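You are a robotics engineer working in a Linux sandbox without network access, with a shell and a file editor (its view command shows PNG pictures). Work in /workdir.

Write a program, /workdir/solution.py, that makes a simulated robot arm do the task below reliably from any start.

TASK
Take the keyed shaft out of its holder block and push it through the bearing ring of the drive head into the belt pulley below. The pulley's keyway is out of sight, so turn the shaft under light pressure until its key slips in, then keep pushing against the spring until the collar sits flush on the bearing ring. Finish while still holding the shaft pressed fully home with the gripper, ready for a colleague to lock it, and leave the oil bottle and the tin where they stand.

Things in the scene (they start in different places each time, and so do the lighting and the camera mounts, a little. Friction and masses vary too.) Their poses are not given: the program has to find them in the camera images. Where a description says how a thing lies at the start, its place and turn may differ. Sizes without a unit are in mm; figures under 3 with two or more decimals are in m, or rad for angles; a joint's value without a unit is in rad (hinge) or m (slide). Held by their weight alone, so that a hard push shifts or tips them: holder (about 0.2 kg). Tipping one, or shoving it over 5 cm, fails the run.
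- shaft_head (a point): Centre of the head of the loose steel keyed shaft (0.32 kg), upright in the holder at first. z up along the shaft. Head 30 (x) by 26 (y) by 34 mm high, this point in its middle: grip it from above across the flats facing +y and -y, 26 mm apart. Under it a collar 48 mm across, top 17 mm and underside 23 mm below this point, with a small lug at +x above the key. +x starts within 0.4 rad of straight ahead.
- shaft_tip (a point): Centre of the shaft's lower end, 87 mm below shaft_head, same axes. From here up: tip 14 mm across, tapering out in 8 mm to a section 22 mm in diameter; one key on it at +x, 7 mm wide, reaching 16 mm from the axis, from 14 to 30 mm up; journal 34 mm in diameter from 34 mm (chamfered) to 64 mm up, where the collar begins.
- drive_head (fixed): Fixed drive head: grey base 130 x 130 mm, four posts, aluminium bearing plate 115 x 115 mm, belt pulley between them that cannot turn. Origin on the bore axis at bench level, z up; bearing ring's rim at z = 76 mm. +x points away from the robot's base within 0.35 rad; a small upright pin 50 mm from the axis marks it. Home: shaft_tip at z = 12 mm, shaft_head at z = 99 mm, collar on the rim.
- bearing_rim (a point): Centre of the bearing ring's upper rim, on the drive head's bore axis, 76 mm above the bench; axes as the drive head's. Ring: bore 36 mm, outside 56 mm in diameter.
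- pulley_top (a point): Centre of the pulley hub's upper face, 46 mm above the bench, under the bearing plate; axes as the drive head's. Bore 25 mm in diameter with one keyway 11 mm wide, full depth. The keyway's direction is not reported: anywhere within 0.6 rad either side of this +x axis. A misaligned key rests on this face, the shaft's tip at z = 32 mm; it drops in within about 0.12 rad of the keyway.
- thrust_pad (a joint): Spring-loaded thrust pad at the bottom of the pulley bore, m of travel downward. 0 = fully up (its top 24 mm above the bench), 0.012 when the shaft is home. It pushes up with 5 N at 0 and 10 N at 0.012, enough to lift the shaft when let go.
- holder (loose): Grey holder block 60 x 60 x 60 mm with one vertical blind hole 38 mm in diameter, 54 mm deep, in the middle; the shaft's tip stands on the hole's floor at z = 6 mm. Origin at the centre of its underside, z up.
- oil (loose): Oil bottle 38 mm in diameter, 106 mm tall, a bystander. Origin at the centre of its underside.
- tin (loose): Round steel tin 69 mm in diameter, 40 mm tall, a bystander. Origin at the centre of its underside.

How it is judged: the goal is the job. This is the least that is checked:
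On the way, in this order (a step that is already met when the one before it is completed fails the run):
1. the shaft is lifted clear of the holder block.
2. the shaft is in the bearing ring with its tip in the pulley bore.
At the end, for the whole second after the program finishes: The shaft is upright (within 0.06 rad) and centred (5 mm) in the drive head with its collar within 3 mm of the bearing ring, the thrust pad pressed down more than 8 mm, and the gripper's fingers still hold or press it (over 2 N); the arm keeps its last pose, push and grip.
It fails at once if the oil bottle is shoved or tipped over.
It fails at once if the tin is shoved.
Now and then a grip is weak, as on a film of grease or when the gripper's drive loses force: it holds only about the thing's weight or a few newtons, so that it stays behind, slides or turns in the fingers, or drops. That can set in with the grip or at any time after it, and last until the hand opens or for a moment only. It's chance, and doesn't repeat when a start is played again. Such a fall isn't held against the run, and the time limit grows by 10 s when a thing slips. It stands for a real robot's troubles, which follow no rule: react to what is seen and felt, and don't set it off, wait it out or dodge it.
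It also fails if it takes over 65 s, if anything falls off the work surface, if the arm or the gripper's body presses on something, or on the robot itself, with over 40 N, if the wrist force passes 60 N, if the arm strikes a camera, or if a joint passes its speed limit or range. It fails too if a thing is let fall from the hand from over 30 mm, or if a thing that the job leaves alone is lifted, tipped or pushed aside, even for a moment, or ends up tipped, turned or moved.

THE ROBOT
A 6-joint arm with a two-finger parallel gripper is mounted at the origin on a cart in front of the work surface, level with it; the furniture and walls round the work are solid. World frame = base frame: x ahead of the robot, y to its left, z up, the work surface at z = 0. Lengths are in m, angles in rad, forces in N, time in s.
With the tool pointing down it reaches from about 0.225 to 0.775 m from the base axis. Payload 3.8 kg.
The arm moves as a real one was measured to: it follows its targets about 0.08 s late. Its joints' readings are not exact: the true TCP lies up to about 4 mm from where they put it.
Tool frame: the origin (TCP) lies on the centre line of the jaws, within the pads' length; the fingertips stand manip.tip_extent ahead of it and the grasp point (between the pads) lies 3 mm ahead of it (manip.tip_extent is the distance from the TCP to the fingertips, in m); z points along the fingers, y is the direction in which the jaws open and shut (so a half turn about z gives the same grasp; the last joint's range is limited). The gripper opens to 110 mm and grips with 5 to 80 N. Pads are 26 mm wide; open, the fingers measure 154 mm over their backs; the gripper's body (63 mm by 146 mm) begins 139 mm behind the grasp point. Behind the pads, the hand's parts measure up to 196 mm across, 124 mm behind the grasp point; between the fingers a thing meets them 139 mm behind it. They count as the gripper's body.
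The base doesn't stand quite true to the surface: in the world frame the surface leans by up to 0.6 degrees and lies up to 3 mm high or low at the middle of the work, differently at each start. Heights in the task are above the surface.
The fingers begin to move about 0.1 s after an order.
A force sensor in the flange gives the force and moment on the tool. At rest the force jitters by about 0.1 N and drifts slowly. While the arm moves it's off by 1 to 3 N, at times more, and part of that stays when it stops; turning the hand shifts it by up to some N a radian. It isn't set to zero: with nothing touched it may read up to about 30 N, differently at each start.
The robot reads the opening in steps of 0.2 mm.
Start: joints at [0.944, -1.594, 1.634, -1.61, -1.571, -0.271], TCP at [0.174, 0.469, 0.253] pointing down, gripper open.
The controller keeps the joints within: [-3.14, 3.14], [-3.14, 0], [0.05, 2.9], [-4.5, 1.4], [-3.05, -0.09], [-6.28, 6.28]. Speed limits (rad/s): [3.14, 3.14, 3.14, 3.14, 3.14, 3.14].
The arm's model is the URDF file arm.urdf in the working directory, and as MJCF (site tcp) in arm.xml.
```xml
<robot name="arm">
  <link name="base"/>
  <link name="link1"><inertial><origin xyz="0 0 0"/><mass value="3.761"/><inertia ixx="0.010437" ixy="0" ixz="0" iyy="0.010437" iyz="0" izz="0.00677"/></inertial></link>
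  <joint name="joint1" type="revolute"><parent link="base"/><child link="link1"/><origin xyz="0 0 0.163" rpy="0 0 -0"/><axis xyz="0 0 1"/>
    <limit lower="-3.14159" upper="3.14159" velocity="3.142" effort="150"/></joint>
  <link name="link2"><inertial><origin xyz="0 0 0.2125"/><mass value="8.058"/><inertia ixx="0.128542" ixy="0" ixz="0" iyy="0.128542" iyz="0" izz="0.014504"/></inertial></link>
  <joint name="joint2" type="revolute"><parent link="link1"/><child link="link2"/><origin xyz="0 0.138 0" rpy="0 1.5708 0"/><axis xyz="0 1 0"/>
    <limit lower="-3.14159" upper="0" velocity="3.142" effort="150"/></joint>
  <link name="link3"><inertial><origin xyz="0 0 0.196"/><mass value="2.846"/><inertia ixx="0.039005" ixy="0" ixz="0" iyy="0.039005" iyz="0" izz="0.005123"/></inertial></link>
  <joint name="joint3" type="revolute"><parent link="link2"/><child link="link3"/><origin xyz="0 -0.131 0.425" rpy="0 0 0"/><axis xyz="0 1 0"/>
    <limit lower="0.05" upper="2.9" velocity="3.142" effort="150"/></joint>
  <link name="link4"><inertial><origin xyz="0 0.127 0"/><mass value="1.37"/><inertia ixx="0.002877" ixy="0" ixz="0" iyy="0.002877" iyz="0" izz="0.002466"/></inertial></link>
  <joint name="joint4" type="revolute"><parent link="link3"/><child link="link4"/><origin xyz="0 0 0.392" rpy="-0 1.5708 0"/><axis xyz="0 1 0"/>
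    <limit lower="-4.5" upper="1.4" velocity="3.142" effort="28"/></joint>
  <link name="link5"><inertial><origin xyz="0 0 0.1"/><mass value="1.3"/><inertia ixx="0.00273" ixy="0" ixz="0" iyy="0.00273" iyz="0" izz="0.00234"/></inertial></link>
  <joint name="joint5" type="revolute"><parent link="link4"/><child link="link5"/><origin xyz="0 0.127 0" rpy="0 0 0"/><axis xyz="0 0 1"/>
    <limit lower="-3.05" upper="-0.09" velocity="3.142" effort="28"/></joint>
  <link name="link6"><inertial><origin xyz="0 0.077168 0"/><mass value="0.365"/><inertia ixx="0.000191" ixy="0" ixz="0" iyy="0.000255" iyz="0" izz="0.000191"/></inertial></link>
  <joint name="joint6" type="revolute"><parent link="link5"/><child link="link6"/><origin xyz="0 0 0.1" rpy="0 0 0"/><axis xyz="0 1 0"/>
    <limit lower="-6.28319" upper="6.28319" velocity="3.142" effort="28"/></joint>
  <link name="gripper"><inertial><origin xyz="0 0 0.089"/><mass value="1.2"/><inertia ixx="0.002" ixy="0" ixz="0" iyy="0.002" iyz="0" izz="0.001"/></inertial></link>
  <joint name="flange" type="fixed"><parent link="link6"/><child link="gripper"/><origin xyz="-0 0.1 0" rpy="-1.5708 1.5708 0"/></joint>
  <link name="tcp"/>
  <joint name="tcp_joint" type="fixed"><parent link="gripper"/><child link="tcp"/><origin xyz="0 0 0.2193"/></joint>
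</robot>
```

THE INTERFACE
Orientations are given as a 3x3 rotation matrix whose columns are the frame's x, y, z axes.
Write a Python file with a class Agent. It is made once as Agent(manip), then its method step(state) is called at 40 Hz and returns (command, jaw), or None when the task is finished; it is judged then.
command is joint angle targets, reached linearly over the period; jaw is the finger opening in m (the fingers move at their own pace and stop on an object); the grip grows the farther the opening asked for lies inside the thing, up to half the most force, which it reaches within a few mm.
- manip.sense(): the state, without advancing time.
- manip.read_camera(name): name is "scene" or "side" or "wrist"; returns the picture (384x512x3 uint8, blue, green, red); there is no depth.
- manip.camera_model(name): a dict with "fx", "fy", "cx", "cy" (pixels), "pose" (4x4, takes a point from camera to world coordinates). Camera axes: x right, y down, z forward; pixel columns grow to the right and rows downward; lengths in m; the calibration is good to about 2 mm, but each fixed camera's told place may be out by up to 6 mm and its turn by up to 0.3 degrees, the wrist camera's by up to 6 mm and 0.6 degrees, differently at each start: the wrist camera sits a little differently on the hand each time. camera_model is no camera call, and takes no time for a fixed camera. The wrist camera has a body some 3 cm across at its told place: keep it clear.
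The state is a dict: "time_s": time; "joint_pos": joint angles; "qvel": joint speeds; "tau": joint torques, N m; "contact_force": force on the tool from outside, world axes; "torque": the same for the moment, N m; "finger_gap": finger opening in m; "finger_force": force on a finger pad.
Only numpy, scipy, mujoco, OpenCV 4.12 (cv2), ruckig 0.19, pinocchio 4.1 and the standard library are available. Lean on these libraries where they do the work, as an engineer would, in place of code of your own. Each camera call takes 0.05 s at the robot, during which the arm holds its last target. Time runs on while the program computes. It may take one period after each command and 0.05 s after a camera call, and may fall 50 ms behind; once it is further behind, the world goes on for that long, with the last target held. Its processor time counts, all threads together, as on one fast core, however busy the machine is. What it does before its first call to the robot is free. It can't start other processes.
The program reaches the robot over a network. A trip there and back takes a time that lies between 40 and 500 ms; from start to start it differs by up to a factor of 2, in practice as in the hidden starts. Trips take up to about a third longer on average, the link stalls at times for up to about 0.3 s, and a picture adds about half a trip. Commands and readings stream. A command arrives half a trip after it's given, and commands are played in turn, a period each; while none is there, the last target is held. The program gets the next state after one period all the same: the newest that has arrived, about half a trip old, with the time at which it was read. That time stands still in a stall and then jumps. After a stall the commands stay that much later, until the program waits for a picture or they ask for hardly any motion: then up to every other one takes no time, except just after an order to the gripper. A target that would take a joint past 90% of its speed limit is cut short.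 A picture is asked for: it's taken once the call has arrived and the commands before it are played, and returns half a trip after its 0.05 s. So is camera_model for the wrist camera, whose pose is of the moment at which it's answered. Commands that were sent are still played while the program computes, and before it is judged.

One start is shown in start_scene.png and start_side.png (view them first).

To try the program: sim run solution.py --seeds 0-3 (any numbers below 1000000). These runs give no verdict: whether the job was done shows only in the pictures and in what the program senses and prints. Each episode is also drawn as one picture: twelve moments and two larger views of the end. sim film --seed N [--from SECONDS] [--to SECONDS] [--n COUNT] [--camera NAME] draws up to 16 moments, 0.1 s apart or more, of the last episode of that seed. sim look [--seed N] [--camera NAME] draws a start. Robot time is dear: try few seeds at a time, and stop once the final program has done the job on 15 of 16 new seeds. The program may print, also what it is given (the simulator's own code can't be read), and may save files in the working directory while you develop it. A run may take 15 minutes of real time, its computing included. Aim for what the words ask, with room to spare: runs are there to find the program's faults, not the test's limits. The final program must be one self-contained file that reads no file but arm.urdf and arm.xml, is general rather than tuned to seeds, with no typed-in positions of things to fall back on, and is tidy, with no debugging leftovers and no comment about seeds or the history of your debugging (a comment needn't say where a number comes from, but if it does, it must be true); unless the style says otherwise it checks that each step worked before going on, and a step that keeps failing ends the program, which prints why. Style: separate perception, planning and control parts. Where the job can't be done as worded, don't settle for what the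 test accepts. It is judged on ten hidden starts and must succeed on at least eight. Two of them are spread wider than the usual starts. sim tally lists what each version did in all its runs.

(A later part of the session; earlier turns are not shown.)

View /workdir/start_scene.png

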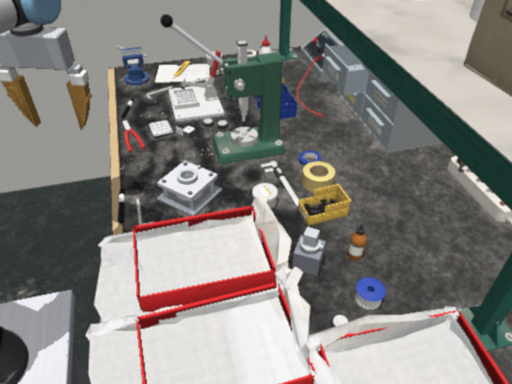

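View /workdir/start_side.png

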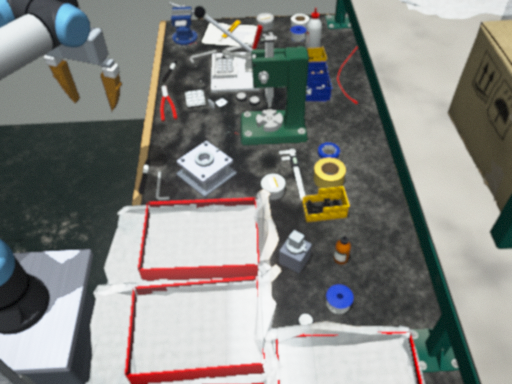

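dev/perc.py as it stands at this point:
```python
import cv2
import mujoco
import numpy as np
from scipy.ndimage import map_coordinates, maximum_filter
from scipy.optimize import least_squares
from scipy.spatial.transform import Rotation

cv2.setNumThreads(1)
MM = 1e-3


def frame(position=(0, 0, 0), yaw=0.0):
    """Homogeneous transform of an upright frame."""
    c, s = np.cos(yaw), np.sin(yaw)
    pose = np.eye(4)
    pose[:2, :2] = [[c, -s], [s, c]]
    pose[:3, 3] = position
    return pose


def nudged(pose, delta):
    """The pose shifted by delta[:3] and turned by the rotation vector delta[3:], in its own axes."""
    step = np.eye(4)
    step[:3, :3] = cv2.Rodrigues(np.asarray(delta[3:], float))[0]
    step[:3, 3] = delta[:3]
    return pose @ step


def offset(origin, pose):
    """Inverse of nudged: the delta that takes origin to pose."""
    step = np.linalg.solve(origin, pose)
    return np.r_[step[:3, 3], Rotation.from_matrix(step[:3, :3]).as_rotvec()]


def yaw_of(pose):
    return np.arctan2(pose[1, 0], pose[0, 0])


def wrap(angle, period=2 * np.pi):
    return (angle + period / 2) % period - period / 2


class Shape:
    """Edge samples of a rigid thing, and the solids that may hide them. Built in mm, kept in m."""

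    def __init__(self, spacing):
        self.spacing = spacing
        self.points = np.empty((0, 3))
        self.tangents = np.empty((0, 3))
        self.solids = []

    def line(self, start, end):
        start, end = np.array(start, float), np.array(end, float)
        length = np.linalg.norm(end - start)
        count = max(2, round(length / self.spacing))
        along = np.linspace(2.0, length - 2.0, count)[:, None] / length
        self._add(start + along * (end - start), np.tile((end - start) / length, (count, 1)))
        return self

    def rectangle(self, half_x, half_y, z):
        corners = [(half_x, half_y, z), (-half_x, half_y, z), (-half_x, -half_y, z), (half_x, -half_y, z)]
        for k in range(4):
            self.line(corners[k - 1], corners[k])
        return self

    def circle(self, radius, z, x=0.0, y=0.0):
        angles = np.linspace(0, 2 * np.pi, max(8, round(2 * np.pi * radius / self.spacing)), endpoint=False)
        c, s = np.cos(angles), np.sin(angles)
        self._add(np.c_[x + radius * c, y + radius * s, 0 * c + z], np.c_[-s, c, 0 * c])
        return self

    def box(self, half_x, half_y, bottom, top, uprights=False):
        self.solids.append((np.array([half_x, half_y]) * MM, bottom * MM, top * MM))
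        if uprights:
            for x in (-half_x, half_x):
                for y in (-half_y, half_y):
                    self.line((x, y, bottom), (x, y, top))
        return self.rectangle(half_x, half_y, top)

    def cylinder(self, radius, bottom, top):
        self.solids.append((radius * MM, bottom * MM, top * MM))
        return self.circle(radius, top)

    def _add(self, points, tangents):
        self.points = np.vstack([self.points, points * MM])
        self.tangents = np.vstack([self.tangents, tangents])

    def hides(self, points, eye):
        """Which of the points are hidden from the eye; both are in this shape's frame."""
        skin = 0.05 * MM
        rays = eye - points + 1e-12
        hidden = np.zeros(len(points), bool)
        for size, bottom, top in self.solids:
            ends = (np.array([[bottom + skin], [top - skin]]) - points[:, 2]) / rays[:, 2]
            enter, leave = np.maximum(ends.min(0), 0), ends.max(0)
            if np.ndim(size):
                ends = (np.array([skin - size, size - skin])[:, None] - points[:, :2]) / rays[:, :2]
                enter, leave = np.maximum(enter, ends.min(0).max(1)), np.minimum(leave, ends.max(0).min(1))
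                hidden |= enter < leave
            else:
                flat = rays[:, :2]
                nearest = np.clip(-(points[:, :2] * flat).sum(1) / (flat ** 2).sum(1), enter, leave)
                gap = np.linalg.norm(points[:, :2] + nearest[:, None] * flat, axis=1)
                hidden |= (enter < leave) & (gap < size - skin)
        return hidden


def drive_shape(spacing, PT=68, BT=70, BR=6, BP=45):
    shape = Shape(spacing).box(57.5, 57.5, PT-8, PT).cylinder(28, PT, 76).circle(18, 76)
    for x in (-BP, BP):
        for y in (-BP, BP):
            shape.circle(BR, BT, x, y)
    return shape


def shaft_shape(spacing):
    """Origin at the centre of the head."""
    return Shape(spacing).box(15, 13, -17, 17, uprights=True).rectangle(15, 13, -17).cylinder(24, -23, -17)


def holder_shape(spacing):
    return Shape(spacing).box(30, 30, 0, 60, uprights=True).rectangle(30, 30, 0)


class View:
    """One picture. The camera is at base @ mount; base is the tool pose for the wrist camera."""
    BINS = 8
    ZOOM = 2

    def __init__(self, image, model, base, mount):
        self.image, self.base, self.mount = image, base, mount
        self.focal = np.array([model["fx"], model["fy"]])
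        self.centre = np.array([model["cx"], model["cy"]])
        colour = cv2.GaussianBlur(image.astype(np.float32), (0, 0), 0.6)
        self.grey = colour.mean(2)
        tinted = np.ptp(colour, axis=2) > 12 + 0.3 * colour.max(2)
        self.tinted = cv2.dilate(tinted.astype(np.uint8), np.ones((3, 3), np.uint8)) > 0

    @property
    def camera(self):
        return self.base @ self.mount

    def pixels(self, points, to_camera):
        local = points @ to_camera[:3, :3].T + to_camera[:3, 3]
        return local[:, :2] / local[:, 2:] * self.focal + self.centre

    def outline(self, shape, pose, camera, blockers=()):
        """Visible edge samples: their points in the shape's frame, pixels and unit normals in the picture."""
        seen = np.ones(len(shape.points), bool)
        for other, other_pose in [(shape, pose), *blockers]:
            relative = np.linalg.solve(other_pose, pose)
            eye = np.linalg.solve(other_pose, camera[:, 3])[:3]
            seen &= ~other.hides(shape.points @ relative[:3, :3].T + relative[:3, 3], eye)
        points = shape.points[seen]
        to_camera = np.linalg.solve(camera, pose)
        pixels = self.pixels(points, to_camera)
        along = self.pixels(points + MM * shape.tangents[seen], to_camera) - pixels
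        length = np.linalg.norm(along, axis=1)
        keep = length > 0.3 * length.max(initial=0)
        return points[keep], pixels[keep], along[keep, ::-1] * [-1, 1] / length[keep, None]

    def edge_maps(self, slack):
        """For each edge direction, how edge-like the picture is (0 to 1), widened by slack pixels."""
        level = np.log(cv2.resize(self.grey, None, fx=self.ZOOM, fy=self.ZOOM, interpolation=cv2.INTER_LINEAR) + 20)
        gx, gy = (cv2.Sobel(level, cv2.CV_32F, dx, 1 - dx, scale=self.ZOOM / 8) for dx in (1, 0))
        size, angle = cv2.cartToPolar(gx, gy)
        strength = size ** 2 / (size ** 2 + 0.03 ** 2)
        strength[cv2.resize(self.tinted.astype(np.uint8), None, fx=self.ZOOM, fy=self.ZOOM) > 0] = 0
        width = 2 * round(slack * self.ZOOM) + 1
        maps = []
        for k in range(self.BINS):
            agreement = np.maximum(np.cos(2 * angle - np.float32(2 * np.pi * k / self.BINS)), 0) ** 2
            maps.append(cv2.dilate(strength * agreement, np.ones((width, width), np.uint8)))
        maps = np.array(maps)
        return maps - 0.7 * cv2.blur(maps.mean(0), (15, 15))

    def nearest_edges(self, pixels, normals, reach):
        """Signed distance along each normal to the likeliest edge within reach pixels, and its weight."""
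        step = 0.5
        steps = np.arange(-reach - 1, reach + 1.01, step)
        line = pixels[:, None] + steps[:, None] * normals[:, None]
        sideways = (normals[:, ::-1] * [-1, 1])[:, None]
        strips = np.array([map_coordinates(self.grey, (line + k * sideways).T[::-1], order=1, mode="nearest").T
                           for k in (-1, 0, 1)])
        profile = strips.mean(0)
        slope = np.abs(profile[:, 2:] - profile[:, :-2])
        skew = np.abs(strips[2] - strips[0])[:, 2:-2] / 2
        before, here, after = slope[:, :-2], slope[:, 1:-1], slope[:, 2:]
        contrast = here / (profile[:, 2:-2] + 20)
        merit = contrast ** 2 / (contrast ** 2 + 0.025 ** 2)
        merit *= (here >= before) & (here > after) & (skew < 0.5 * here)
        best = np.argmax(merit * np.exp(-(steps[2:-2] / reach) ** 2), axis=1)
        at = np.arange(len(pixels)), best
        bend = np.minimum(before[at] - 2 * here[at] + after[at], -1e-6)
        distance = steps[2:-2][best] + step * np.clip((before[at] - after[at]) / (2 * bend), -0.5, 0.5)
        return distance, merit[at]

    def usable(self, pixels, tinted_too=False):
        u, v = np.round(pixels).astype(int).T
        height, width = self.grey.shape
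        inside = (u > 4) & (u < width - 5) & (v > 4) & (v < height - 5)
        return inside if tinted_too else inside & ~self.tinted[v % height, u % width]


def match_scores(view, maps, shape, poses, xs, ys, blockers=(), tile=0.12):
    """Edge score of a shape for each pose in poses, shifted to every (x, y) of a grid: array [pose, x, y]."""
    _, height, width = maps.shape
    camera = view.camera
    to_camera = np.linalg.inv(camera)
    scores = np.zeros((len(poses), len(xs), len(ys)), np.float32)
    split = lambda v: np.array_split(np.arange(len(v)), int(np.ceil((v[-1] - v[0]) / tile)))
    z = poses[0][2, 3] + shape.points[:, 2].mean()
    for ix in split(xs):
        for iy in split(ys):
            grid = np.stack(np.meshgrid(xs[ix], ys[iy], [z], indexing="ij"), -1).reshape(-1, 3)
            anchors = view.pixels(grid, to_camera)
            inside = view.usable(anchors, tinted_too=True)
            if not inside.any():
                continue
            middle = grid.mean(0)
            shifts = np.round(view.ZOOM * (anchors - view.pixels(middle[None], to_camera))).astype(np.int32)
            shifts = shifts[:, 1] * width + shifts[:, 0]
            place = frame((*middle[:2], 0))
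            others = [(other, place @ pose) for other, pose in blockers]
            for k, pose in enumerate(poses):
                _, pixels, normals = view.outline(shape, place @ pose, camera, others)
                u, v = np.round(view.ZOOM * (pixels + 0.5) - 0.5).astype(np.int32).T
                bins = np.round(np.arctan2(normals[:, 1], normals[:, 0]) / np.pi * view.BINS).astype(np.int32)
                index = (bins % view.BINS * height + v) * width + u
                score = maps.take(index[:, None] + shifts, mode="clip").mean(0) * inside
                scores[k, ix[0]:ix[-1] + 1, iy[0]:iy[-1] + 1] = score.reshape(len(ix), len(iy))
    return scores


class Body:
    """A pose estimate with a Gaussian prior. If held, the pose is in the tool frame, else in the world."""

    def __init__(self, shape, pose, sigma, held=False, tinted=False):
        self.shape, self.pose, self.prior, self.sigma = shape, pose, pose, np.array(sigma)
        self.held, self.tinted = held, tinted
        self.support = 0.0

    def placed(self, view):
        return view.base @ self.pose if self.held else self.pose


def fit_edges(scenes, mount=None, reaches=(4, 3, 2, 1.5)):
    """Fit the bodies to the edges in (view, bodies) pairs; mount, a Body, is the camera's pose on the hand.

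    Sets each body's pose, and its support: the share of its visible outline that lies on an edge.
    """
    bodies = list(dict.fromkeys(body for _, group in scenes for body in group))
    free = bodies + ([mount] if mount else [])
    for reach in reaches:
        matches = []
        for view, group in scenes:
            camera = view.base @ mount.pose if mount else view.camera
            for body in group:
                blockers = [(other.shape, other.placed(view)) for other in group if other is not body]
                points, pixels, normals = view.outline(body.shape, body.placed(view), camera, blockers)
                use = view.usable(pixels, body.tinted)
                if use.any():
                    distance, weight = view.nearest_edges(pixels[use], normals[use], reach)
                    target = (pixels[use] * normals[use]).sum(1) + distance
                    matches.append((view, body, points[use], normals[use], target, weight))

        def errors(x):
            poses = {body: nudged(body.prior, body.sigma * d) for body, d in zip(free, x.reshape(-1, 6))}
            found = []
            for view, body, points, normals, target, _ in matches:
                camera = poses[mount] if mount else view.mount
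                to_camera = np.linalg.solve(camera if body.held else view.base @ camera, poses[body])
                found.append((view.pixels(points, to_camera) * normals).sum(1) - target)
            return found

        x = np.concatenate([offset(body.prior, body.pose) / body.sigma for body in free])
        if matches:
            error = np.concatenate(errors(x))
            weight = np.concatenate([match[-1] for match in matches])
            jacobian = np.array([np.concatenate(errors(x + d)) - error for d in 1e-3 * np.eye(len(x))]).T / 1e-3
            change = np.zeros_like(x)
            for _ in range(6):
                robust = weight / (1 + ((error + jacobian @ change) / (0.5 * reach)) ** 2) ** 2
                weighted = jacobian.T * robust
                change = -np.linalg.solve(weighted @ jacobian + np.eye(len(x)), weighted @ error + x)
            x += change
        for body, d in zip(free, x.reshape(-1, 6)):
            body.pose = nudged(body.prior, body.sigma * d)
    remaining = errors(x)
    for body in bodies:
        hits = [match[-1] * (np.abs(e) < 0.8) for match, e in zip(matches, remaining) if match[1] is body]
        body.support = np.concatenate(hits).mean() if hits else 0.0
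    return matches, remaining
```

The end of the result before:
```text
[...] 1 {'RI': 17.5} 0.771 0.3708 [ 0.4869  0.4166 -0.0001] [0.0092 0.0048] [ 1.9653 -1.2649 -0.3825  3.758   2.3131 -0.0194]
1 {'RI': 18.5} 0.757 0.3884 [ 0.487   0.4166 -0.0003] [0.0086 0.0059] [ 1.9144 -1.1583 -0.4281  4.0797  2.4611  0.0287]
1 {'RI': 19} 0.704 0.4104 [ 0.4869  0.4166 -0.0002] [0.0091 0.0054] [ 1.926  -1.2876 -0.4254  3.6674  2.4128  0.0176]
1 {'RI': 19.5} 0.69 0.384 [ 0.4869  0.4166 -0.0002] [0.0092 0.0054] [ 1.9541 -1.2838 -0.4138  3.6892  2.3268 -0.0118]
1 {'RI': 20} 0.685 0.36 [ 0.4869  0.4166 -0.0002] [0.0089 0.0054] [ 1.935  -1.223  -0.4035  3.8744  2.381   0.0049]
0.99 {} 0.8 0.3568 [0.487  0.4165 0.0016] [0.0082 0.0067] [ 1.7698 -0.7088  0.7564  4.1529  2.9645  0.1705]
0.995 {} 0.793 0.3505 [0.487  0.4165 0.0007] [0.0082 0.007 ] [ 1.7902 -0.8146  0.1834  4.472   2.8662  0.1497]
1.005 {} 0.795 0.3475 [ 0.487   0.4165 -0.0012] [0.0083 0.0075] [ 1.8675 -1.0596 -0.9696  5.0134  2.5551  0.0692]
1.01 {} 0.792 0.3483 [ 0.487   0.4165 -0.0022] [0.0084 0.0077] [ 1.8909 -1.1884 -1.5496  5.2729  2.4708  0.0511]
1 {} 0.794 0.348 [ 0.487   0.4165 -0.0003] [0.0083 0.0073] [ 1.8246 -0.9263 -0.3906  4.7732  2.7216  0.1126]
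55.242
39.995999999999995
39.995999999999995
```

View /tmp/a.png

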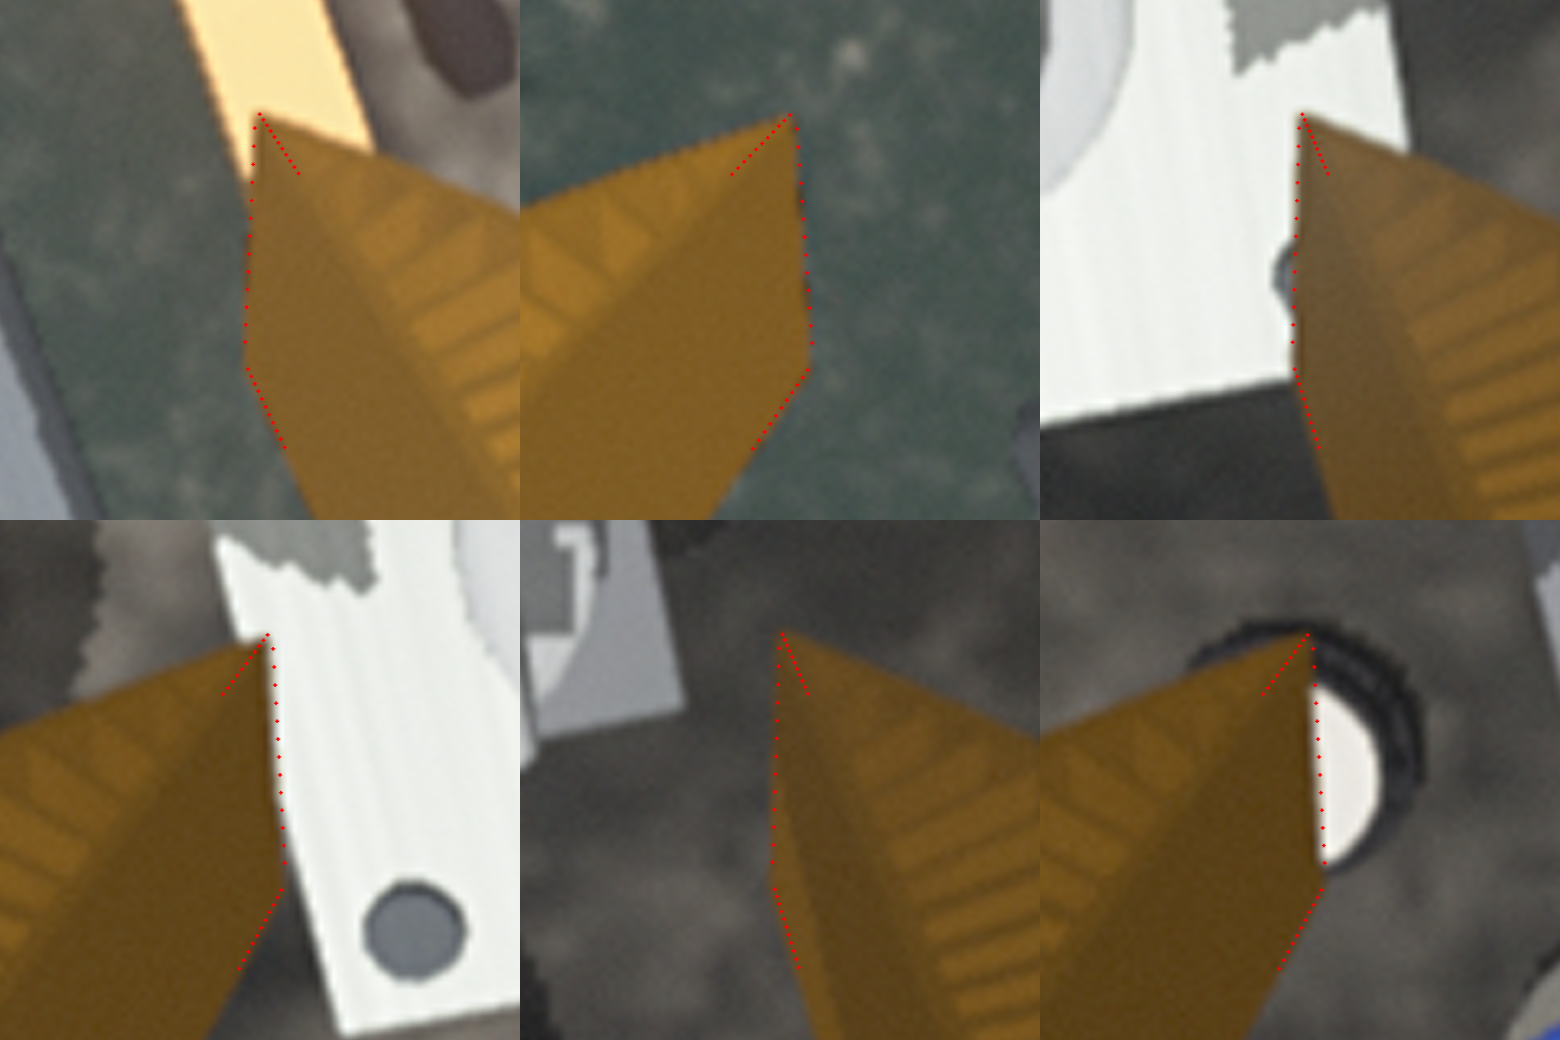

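```bash
cd /workdir; python - <<'E'
s=open('dev/perc.py').read()
a=s.index('def drive_shape');b=s.index('def shaft_shape')
s=s[:a]+'''def drive_shape(spacing):
    """Bearing plate, its four bolt heads and the ring. Origin on the bore axis at bench level."""
    shape = Shape(spacing).box(57.5, 57.5, 56, 64).cylinder(28, 64, 76).circle(18, 76)
    for x in (-45, 45):
        for y in (-45, 45):
            shape.circle(6.3, 66, x, y)
    return shape


def fingers_shape(gap, tip):
    """Outline of the pads' inner faces, in the hand frame."""
    shape = Shape(3)
    for y in (-gap / MM / 2, gap / MM / 2):
        shape.line((-13, y, -tip / MM), (13, y, -tip / MM)).line((13, y, -tip / MM), (13, y, 10))
    return shape


'''+s[b:]
s=s.replace('    return matches, remaining\n','').replace('import mujoco\n','import mujoco\n').replace('from scipy.optimize import least_squares\n','').replace('from scipy.ndimage','from ruckig import InputParameter, Ruckig, Synchronization, Trajectory\nfrom scipy.ndimage')
open('dev/perc.py','w').write(s)
E
cat > dev/rest.py <<'E'


class Perception:
    UPRIGHT = (0.02, 0.02, 0.004, 0.006, 0.006, 0.2)

    def __init__(self, manip, arm):
        self.manip, self.arm = manip, arm
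        told = manip.camera_model("wrist")
        self.lens = told
        self.mount = Body(None, np.linalg.solve(arm.pose_at(manip.sense()["joint_pos"]), told["pose"]),
                          [0.003] * 3 + [0.006] * 3)

    def fixed_views(self):
        views = []
        for name in ("scene", "side"):
            model = self.manip.camera_model(name)
            views.append(View(self.manip.read_camera(name), model, np.eye(4), model["pose"]))
        return views

    def wrist_view(self):
        image = self.manip.read_camera("wrist")
        return View(image, self.lens, self.arm.pose_at(self.manip.sense()["joint_pos"]), self.mount.pose)

    def survey(self):
        step = 0.004
        xs, ys = np.arange(0.2, 0.8, step), np.arange(-0.5, 0.7, step)
        radius = np.hypot(*np.meshgrid(xs, ys, indexing="ij"))
        reachable = (radius > 0.225) & (radius < 0.79)
        drive, shaft, holder = drive_shape(10), shaft_shape(6), holder_shape(10)
        standing = frame((0, 0, HEAD_IN_HOLDER))
        drive_score = shaft_score = 0
        for view in self.fixed_views():
            maps = view.edge_maps(0)
            best = lambda *args: match_scores(view, maps, *args[:2], xs, ys, *args[2:]).max(0)
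            drive_score += maximum_filter(best(drive, [frame(yaw=a) for a in np.arange(0, np.pi / 2, 0.1)]), 5)
            head = best(shaft, [standing @ frame(yaw=a) for a in np.linspace(-0.45, 0.45, 5)])
            block = best(holder, [frame(yaw=a) for a in np.arange(0, np.pi / 2, 0.13)], [(shaft, standing)])
            shaft_score += maximum_filter(head + maximum_filter(block, 2), 5)
        return [peaks(score * reachable, xs, ys) for score in (drive_score, shaft_score)]

    def search(self, views, shape, around, span, yaws, blockers=(), step=0.001):
        grid = np.arange(-span, span + step / 2, step)
        xs, ys = around[0] + grid, around[1] + grid
        poses = [frame((0, 0, around[2]), yaw) for yaw in yaws]
        score = sum(match_scores(view, view.edge_maps(0.5), shape, poses, xs, ys, blockers) for view in views)
        k, i, j = np.unravel_index(score.argmax(), score.shape)
        return frame((xs[i], ys[j], around[2]), yaws[k])

    def find_drive(self, views, near):
        bearing = np.arctan2(near[1], near[0])
        yaws = bearing + np.arange(-np.pi / 4, np.pi / 4, 0.03)
        rough = self.search(views[-1:], drive_shape(8), (*near[:2], 0), 0.03, yaws, step=0.0015)
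        drive = Body(drive_shape(4), rough, self.UPRIGHT)
        fit_edges([(views[-1], [drive])])
        return drive

    def calibrate(self, views, drive):
        fingers = Body(fingers_shape(self.arm.gap, self.manip.tip_extent), np.eye(4), [1e-4] * 6, True, True)
        self.mount.pose = self.mount.prior
        spots = []
        for view in views:
            spots.append(self.find_drive([view], drive.pose[:3, 3]).pose)
        pose = frame((*np.mean([s[:2, 3] for s in spots], 0), 0), yaw_of(spots[-1]))
        drive = Body(drive_shape(4), pose, self.UPRIGHT)
        fit_edges([(view, [drive]) for view in views], self.mount, (12, 9, 6, 4, 3))
        fit_edges([(view, [drive, fingers]) for view in views], self.mount, (3, 2, 1.5))
        return drive

    def find_shaft(self, views, near, span):
        yaws = np.arange(-0.6, 0.61, 0.05)
        rough = self.search(views, shaft_shape(4), near, span, yaws)
        shaft = Body(shaft_shape(2.5), rough, self.UPRIGHT)
        fit_edges([(view, [shaft]) for view in views])
        return shaft

    def find_held(self, view, expected):
        shaft = Body(shaft_shape(2.5), expected, (0.002, 0.0005, 0.003, 0.002, 0.01, 0.01), held=True)
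        fit_edges([(view, [shaft])])
        return shaft


def peaks(score, xs, ys, count=4):
    score = cv2.GaussianBlur(score.astype(np.float32), (0, 0), 1.2)
    found = np.argwhere((score == maximum_filter(score, 15)) & (score > 0))
    found = sorted(found, key=lambda at: -score[tuple(at)])[:count]
    return [np.array([xs[i], ys[j], score[i, j]]) for i, j in found]


HEAD_IN_HOLDER = 0.093
PERIOD = 0.025


class Arm:
    FLIP = np.diag([1.0, -1.0, -1.0, 1.0])

    def __init__(self, state):
        self.model = mujoco.MjModel.from_xml_path("arm.xml")
        self.data = mujoco.MjData(self.model)
        self.state = state
        self.joints = np.array(state["joint_pos"])
        self.target = self.pose_at(self.joints)
        self.jaw = 0.11

    gap = property(lambda self: self.state["finger_gap"])
    force = property(lambda self: np.array(self.state["contact_force"]))
    pose = property(lambda self: self.pose_at(self.state["joint_pos"]))

    def pose_at(self, joints):
        self.data.qpos[:] = joints
        mujoco.mj_kinematics(self.model, self.data)
        pose = np.eye(4)
        pose[:3, :3], pose[:3, 3] = self.data.site_xmat[0].reshape(3, 3), self.data.site_xpos[0]
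        return pose @ self.FLIP

    def aim(self, target):
        joints, jacobian = self.joints.copy(), np.zeros((6, 6))
        for _ in range(12):
            pose = self.pose_at(joints)
            error = np.r_[target[:3, 3] - pose[:3, 3], cv2.Rodrigues(target[:3, :3] @ pose[:3, :3].T)[0].ravel()]
            if np.abs(error).max() < 2e-5:
                break
            mujoco.mj_comPos(self.model, self.data)
            mujoco.mj_jacSite(self.model, self.data, jacobian[:3], jacobian[3:], 0)
            joints += np.linalg.solve(jacobian, error)
        self.joints, self.target = joints, target

    def move(self, goal, speed=0.45, acceleration=1.2):
        coordinates = lambda pose: np.r_[pose[:3, 3], Rotation.from_matrix(pose[:3, :3]).as_euler("ZYX")]
        start, end = coordinates(self.target), coordinates(goal)
        request, path = InputParameter(6), Trajectory(6)
        request.current_position, request.target_position = start, np.r_[end[:3], start[3:] + wrap(end - start)[3:]]
        request.max_velocity = [speed] * 3 + [2.0, 1.0, 1.0]
        request.max_acceleration = [acceleration] * 3 + [5.0, 3.0, 3.0]
        request.max_jerk = [8 * a for a in request.max_acceleration]
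        request.synchronization = Synchronization.Phase
        Ruckig(6).calculate(request, path)
        for t in np.arange(PERIOD, path.duration + PERIOD, PERIOD):
            at = path.at_time(min(t, path.duration))[0]
            pose = frame(at[:3])
            pose[:3, :3] = Rotation.from_euler("ZYX", at[3:]).as_matrix()
            self.aim(pose)
            yield

    def settle(self):
        for _ in range(40):
            yield
            if np.abs(self.state["joint_pos"] - self.joints).max() < 4e-4 and np.abs(self.state["qvel"]).max() < 0.01:
                return

    def hold(self, seconds):
        for _ in range(round(seconds / PERIOD)):
            yield

    def mean_force(self, seconds=0.15):
        readings = []
        for _ in self.hold(seconds):
            yield
            readings.append(self.force)
        return np.mean(readings, 0)


class Agent:
    def __init__(self, manip):
        self.arm = Arm(manip.sense())
        self.eyes = Perception(manip, self.arm)
        self.script = self.run()

    def step(self, state):
        self.arm.state = state
        try:
            next(self.script)
        except StopIteration:
            return None
        return self.arm.joints, self.arm.jaw

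    def look(self, pose):
        yield from self.arm.move(pose)
        yield from self.arm.settle()
        return self.eyes.wrist_view()

    def say(self, *a):
        print(round(self.arm.state["time_s"], 2), *a)

    def run(self):
        arm, eyes = self.arm, self.eyes
        drives, shafts = eyes.survey()
        self.say(drives, shafts)
        x, y, _ = drives[0]
        bearing = np.arctan2(y, x)
        views = []
        for z, turn in ((0.2, -2.6), (0.2, -1.3), (0.13, 0)):
            views.append((yield from self.look(frame((x, y, z), bearing + turn))))
        drive = eyes.calibrate(views, eyes.find_drive(views, (x, y)))
        self.say("drive", offset(np.eye(4), drive.pose), drive.pose[:2, 2], drive.support, offset(eyes.mount.prior, eyes.mount.pose) * 1e3)
        x, y, _ = shafts[0]
        yield from arm.move(frame((*arm.target[:2, 3], 0.18), bearing))
        arm.jaw = 0.07
        views = [(yield from self.look(frame((x - 0.02, y, 0.18), 0)))]
        shaft = eyes.find_shaft(views, (x, y, HEAD_IN_HOLDER), 0.025)
        self.say("shaft", offset(np.eye(4), shaft.pose), shaft.support)
        views.append((yield from self.look(shaft.pose @ frame((0, 0, 0.05)))))
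        shaft = eyes.find_shaft(views, shaft.pose[:3, 3], 0.008)
        self.say("shaft", offset(np.eye(4), shaft.pose), shaft.support)
        arm.jaw = 0.038
        upright = frame(shaft.pose[:3, 3], yaw_of(shaft.pose))
        upright[:3, :3] = drive.pose[:3, :3] @ frame(yaw=yaw_of(shaft.pose) - yaw_of(drive.pose))[:3, :3]
        yield from arm.move(upright @ frame((0, 0, 0.009)), 0.1, 0.5)
        yield from arm.settle()
        zero = yield from arm.mean_force()
        while arm.force[2] - zero[2] < 3 and offset(upright, arm.target)[2] > -0.001:
            arm.aim(arm.target @ frame((0, 0, -0.003 * PERIOD)))
            yield
        h = offset(upright, arm.pose)[2]
        self.say("touch", h, offset(upright, arm.target)[2])
        arm.aim(upright @ frame((0, 0, h + 0.001)))
        yield from arm.hold(0.2)
        arm.jaw = 0.0
        yield from arm.hold(0.7)
        self.say("grip", arm.state)
        grip = frame((0, 0, -0.006))
        yield from self.look(arm.target)
        yield from arm.move(arm.target @ frame((0, 0, 0.115)), 0.25, 0.6)
        over = drive.pose @ frame((0, 0, 0.076 + 0.087 + 0.015), -0.55)
        yield from arm.move(over @ frame((0, 0, 0.03)) @ np.linalg.inv(grip), 0.45, 0.8)
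        view = yield from self.look(over @ np.linalg.inv(grip))
        held = eyes.find_held(view, grip)
        self.say("held", offset(grip, held.pose) * 1e3, held.support)
        again = Body(drive.shape, drive.pose, [0.003, 0.003, 0.001, 0.001, 0.001, 0.01])
        fit_edges([(view, [again, held])])
        self.say("again", offset(drive.pose, again.pose) * 1e3, again.support)
        if arm.gap < 0.02:
            return
        to_hand = np.linalg.inv(held.pose)
        at = lambda tip, yaw: drive.pose @ frame((0, 0, tip + 0.087), yaw) @ to_hand
        yield from arm.move(at(0.085, -0.55))
        yield from arm.settle()
        zero = yield from arm.mean_force()
        tip, yaw = 0.085, -0.55
        while arm.force[2] - zero[2] < 4 and tip > 0.028:
            tip -= PERIOD * (0.015 if tip > 0.047 else 0.006 if tip > 0.035 else 0.003)
            arm.aim(at(tip, yaw))
            yield
        self.say("contact", tip, arm.force - zero)
        for _ in arm.hold(0.8):
            tip += PERIOD * 1e-4 * (arm.force[2] - zero[2] - 6)
            arm.aim(at(tip, yaw))
            yield
        while arm.force[2] - zero[2] > 2 and yaw < 0.7:
            tip += PERIOD * 1e-4 * (arm.force[2] - zero[2] - 6)
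            yaw += PERIOD * 0.25
            arm.aim(at(tip, yaw))
            yield
        self.say("drop", tip, yaw, arm.force - zero)
        yaw += 0.05
        yield from arm.move(at(tip, yaw))
        while arm.force[2] - zero[2] < 16 and tip > 0.004:
            tip -= PERIOD * (0.003 if tip > 0.029 or tip < 0.015 else 0.008)
            arm.aim(at(tip, yaw))
            yield
        self.say("home", tip, arm.force - zero)
        for _ in arm.hold(1.0):
            tip += PERIOD * 1e-4 * (arm.force[2] - zero[2] - 18)
            arm.aim(at(tip, yaw))
            yield
        view = eyes.wrist_view()
        held = eyes.find_held(view, held.pose)
        self.say("end", tip, arm.force - zero, offset(drive.pose, held.placed(view)), held.support)
E
cat > dev/wrap.py <<'E'


import pickle as _p, time as _t, traceback as _tb
np.set_printoptions(precision=4, suppress=True, linewidth=170)
_Agent = Agent
class _Manip:
    def __init__(s, m): s.m = m; s.tip_extent = m.tip_extent; s.pics = []; s.models = {}
    def sense(s): return s.m.sense()
    def camera_model(s, n): s.models[n] = s.m.camera_model(n); return s.models[n]
    def read_camera(s, n):
        im = s.m.read_camera(n); s.pics.append((n, im, s.m.sense())); return im
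class Agent(_Agent):
    def __init__(s, m):
        s._m = _Manip(m); s._log = []; s._s0 = m.sense(); super().__init__(s._m)
        s._id = '%08.3f' % (s._m.camera_model('side')['fx']); print('id', s._id)
    def _save(s): _p.dump(dict(pics=s._m.pics, models=s._m.models, log=s._log, s0=s._s0, mount=s.eyes.mount.pose), open('data/r_%s.pkl' % s._id, 'wb'))
    def step(s, st):
        try: r = super().step(st)
        except Exception: print(_tb.format_exc()); r = None
        s._log.append((st, s.arm.joints.copy(), s.arm.jaw))
        if r is None or (len(s._log) % 80 == 0 and abs(st['qvel']).max() < .02): s._save()
        return r
E
cat dev/perc.py dev/rest.py dev/wrap.py > dev/try.py; sim run dev/try.py --seeds 1
```

```text
seed 1: ran (33.8 s, 2.18 s of it while the program computed)
  peaks (forces smoothed over 0.04 s; joint_speed as a share of its limit): {'wrist_N': 19.9, 'joint_speed': 0.63}
  printed:
    id 0489.378
    0.05 [array([0.492 , 0.416 , 0.9996]), array([0.492 , 0.352 , 0.4487]), array([0.64  , 0.372 , 0.4353]), array([0.652 , 0.252 , 0.4188])] [array([ 0.696, -0.016,  1.877]), array([0.62  , 0.144 , 0.9579]), array([0.404 , 0.652 , 0.9333]), array([ 0.672 , -0.068 ,  0.9285])]
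    6.28 drive [ 0.4869  0.4165 -0.0018 -0.0034  0.0098  0.8801] [0.0072 0.007 ] 0.8452232 [ 2.0432 -2.5639 -0.9074  0.3021  2.068   0.9079]
    9.21 shaft [ 0.6938 -0.0142  0.0848  0.0032  0.0029  0.2059] 0.82644624
    10.28 shaft [ 0.6941 -0.0141  0.0839  0.0015  0.0058  0.2067] 0.7760748
    12.77 touch 0.010290411276886936 0.008099999999999965
    13.67 grip {'time_s': 13.6667, 'joint_pos': array([-0.2104, -1.0552,  1.3598, -1.8703, -1.579 , -3.5587]), 'qvel': array([ 0.0007, -0.0003,  0.0015, -0.0007,  0.0008, -0.0004]), 'tau': array([ -0.1941, -44.9896, -22.7435,  -2.6939,  -0.1455,   0.0461]), 'contact_force': array([-0.3269,  6.5735,  0.041 ]), 'torque': array([0.1647, 0.0587, 0.0991]), 'finger_force': 40.16314329892339, 'finger_gap': 0.023958}
    17.39 held [-0.7039 -0.2059 -2.1821 -0.032  -4.7747 -1.2744] 0.6274275
    17.39 again [-0.0214 -0.1359  0.0281 -0.0289  0.0101 -0.4593] 0.8416188
    24.62 contact 0.028975000000000285 [2.0098 0.2385 4.1064]
    26.62 drop 0.028888670123332242 -0.2500000000000011 [1.1009 1.7183 0.8742]
    31.22 home 0.007388670123332278 [-3.3011 -0.3639 16.9753]
    32.23 end 0.007702746159207986 [-4.6752 -1.3851 20.1324] [ 0.0015 -0.0005  0.0939 -0.0011 -0.0054 -0.2003] 0.76955026
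seed 1 drawn, picture: /workdir/pics/film_3_1.png
1 run
```

View /workdir/pics/film_3_1.png

```bash
cd /workdir; python -c "import matplotlib" ; cat > dev/plot.py <<'E'
import sys,pickle,numpy as np,cv2,glob,os,mujoco
M=mujoco.MjModel.from_xml_path('arm.xml');D=mujoco.MjData(M)
def fk(q):
    D.qpos[:]=q;mujoco.mj_kinematics(M,D);return np.r_[D.site_xpos[0]*1e3,np.arctan2(D.site_xmat[0][3],D.site_xmat[0][0])]
f=sys.argv[1] if sys.argv[1]!='last' else max(glob.glob('data/r_*'),key=os.path.getmtime)
R=pickle.load(open(f,'rb'));t0,t1=map(float,sys.argv[2:4])
L=[l for l in R['log'] if t0<=l[0]['time_s']<=t1]
t=np.array([l[0]['time_s'] for l in L]);P=np.array([fk(l[0]['joint_pos']) for l in L]);C=np.array([fk(l[1]) for l in L]);F=np.array([l[0]['contact_force'] for l in L]);Q=np.array([l[0]['torque'] for l in L])
if len(sys.argv)>4:
    for i in range(0,len(L),int(sys.argv[4])): print('%.3f'%t[i],np.round(C[i],2),np.round(P[i]-C[i],2),F[i].round(1),Q[i].round(2),round(L[i][0]['finger_gap']*1e3,1),round(L[i][0]['finger_force'],1))
pan=[('z',np.c_[P[:,2],C[:,2]]),('xy',np.c_[P[:,:2]-P[-1,:2],C[:,:2]-P[-1,:2]]),('yaw',np.c_[P[:,3],C[:,3]]),('F',F-F[0]),('T',Q-Q[0]),('gap,ff',np.array([[l[0]['finger_gap']*1e3,l[0]['finger_force']] for l in L]))]
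im=np.full((170*len(pan),1400,3),255,np.uint8)
for k,(n,Y) in enumerate(pan):
    lo,hi=Y.min(),Y.max()+1e-6;X=80+(t-t0)/(t1-t0)*1300
    for g in np.linspace(lo,hi,5):
        y=int(170*k+160-(g-lo)/(hi-lo)*150);cv2.line(im,(80,y),(1380,y),(220,)*3);cv2.putText(im,'%.2f'%g,(2,y+4),0,.4,(0,0,0))
    for s in range(int(t0)+1,int(t1)+1):
        x=int(80+(s-t0)/(t1-t0)*1300);cv2.line(im,(x,170*k+10),(x,170*k+160),(220,)*3);cv2.putText(im,str(s),(x,170*k+168),0,.35,(0,0,0))
    for y,c in zip(Y.T,[(0,0,255),(0,160,0),(255,0,0),(0,0,0)]): cv2.polylines(im,[np.c_[X,170*k+160-(y-lo)/(hi-lo)*150].astype(np.int32)],False,c,1,cv2.LINE_AA)
    cv2.putText(im,n,(90,170*k+25),0,.6,(0,0,0))
cv2.imwrite('/tmp/p.png',im)
E
python dev/plot.py last 11.5 14 3; python dev/plot.py last 21 33
```

View /tmp/p.png

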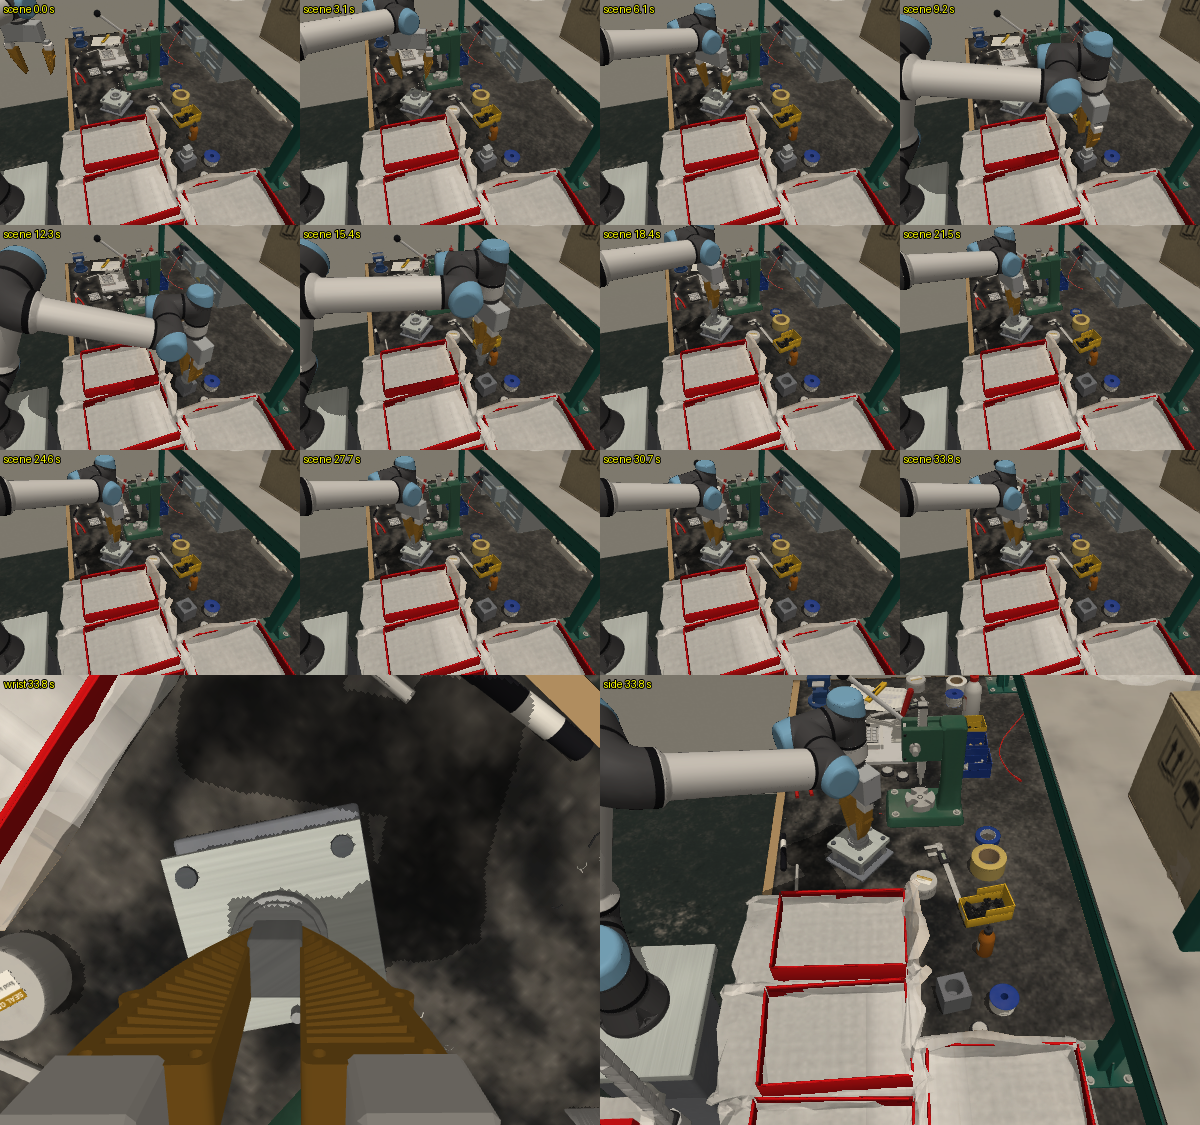

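```text
11.517 [ 6.9417e+02 -1.3990e+01  9.2870e+01  2.1000e-01] [ 0.77 -0.03  1.46  0.  ] [-1.   6.8 11.3] [0.38 0.27 0.1 ] 38.0 6.4
11.592 [ 6.9417e+02 -1.3990e+01  9.2870e+01  2.1000e-01] [ 0.77 -0.03  1.48  0.  ] [-1.2  6.6 10.9] [0.37 0.26 0.1 ] 38.0 6.3
11.675 [ 6.9417e+02 -1.3990e+01  9.2870e+01  2.1000e-01] [ 0.76 -0.03  1.48  0.  ] [-0.9  6.7 10.9] [0.37 0.27 0.1 ] 38.0 6.3
11.742 [ 6.9417e+02 -1.3990e+01  9.2870e+01  2.1000e-01] [ 0.76 -0.03  1.48  0.  ] [-0.9  6.9 10.9] [0.37 0.26 0.1 ] 38.0 6.3
11.817 [ 6.9417e+02 -1.3990e+01  9.2870e+01  2.1000e-01] [ 0.77 -0.03  1.49  0.  ] [-1.1  6.7 10.7] [0.37 0.27 0.1 ] 38.0 6.3
11.892 [ 6.9417e+02 -1.3990e+01  9.2870e+01  2.1000e-01] [ 0.76 -0.03  1.48  0.  ] [-0.8  6.8 10.7] [0.37 0.27 0.09] 38.0 6.3
11.975 [ 6.9417e+02 -1.3990e+01  9.2870e+01  2.1000e-01] [ 0.76 -0.03  1.48  0.  ] [-1.3  6.9 10.7] [0.37 0.27 0.1 ] 38.0 6.3
12.050 [ 6.9417e+02 -1.3990e+01  9.2870e+01  2.1000e-01] [ 0.76 -0.04  1.48  0.  ] [-1.2  6.8 10.8] [0.37 0.26 0.1 ] 38.0 6.3
12.117 [ 6.9417e+02 -1.3990e+01  9.2870e+01  2.1000e-01] [ 0.76 -0.03  1.48  0.  ] [-1.1  6.8 10.9] [0.37 0.28 0.1 ] 38.0 6.3
12.192 [ 6.9417e+02 -1.3990e+01  9.2870e+01  2.1000e-01] [ 0.77 -0.02  1.49  0.  ] [-1.1  6.9 10.9] [0.37 0.28 0.1 ] 38.0 6.3
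12.275 [ 6.9417e+02 -1.3990e+01  9.2870e+01  2.1000e-01] [ 0.76 -0.03  1.48  0.  ] [-1.1  6.7 10.7] [0.37 0.27 0.1 ] 38.0 6.3
12.342 [ 6.9417e+02 -1.3990e+01  9.2870e+01  2.1000e-01] [ 0.76 -0.03  1.48  0.  ] [-1.1  6.7 10.6] [0.37 0.27 0.1 ] 38.0 6.3
12.417 [ 6.9417e+02 -1.3990e+01  9.2870e+01  2.1000e-01] [ 0.76 -0.04  1.48  0.  ] [-1.   6.5 10.9] [0.37 0.28 0.1 ] 38.0 6.3
12.492 [ 6.9417e+02 -1.3990e+01  9.2720e+01  2.1000e-01] [ 0.77 -0.03  1.64  0.  ] [-1.   6.9 11.1] [0.37 0.27 0.1 ] 38.0 6.3
12.567 [ 6.9417e+02 -1.3990e+01  9.2490e+01  2.1000e-01] [ 0.77 -0.03  1.86  0.  ] [-1.   6.8 10.9] [0.37 0.27 0.1 ] 38.0 6.3
12.650 [ 6.9417e+02 -1.3990e+01  9.2270e+01  2.1000e-01] [ 0.79 -0.03  2.03  0.  ] [-1.2  7.1 11.9] [0.39 0.28 0.1 ] 38.0 6.7
12.725 [ 6.9417e+02 -1.3990e+01  9.2040e+01  2.1000e-01] [ 0.86 -0.04  2.17  0.  ] [-1.4  7.  13. ] [0.42 0.29 0.11] 38.0 7.3
12.792 [ 6.9418e+02 -1.3970e+01  9.5160e+01  2.1000e-01] [ 0.91 -0.07 -1.03  0.  ] [-1.7  7.3 14.1] [0.45 0.31 0.1 ] 38.0 7.8
12.875 [ 6.9418e+02 -1.3970e+01  9.5160e+01  2.1000e-01] [ 1.   -0.07 -1.12  0.  ] [-1.3  7.4 15.2] [0.48 0.28 0.09] 38.0 8.5
12.950 [ 6.9418e+02 -1.3970e+01  9.5160e+01  2.1000e-01] [ 0.49 -0.01  0.15  0.  ] [-1.2  6.7  0.7] [0.17 0.19 0.1 ] 38.0 0.7
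13.025 [ 6.9418e+02 -1.3970e+01  9.5160e+01  2.1000e-01] [0.12 0.   0.27 0.  ] [-1.1  6.  -1.1] [0.1  0.12 0.09] 38.0 0.3
13.100 [ 6.9418e+02 -1.3970e+01  9.5160e+01  2.1000e-01] [ 0.09 -0.    0.19  0.  ] [-0.7  5.9 -0.7] [0.11 0.1  0.1 ] 38.0 0.6
13.175 [ 6.9418e+02 -1.3970e+01  9.5160e+01  2.1000e-01] [0.07 0.02 0.17 0.  ] [-0.8  6.2 -0.6] [0.21 0.09 0.1 ] 36.4 0.7
13.250 [ 6.9418e+02 -1.3970e+01  9.5160e+01  2.1000e-01] [0.13 0.02 0.24 0.  ] [-0.6  6.5 -0.1] [0.2  0.11 0.1 ] 24.0 40.2
13.317 [ 6.9418e+02 -1.3970e+01  9.5160e+01  2.1000e-01] [0.13 0.02 0.24 0.  ] [-0.6  6.7  0.1] [0.16 0.06 0.1 ] 24.0 40.2
13.392 [ 6.9418e+02 -1.3970e+01  9.5160e+01  2.1000e-01] [0.13 0.02 0.24 0.  ] [-0.5  6.7 -0.1] [0.17 0.05 0.1 ] 24.0 40.2
13.475 [ 6.9418e+02 -1.3970e+01  9.5160e+01  2.1000e-01] [0.12 0.02 0.23 0.  ] [-0.7  6.6 -0. ] [0.17 0.06 0.1 ] 24.0 40.2
13.542 [ 6.9418e+02 -1.3970e+01  9.5160e+01  2.1000e-01] [0.12 0.02 0.23 0.  ] [-0.5  6.6 -0.1] [0.17 0.05 0.1 ] 24.0 40.2
13.617 [ 6.9418e+02 -1.3970e+01  9.5160e+01  2.1000e-01] [0.13 0.02 0.24 0.  ] [-0.5  6.6 -0.3] [0.17 0.05 0.11] 24.0 40.2
13.692 [ 6.9418e+02 -1.3970e+01  9.5160e+01  2.1000e-01] [0.12 0.02 0.23 0.  ] [-0.4  6.6 -0. ] [0.16 0.06 0.1 ] 24.0 40.2
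13.942 [ 6.942e+02 -1.397e+01  9.596e+01  2.100e-01] [ 0.11  0.02 -0.57  0.  ] [-0.4  6.5 -0.3] [0.17 0.06 0.11] 24.0 40.2
Traceback (most recent call last):
  File "<string>", line 1, in <module>
    import matplotlib
ModuleNotFoundError: No module named 'matplotlib'
```

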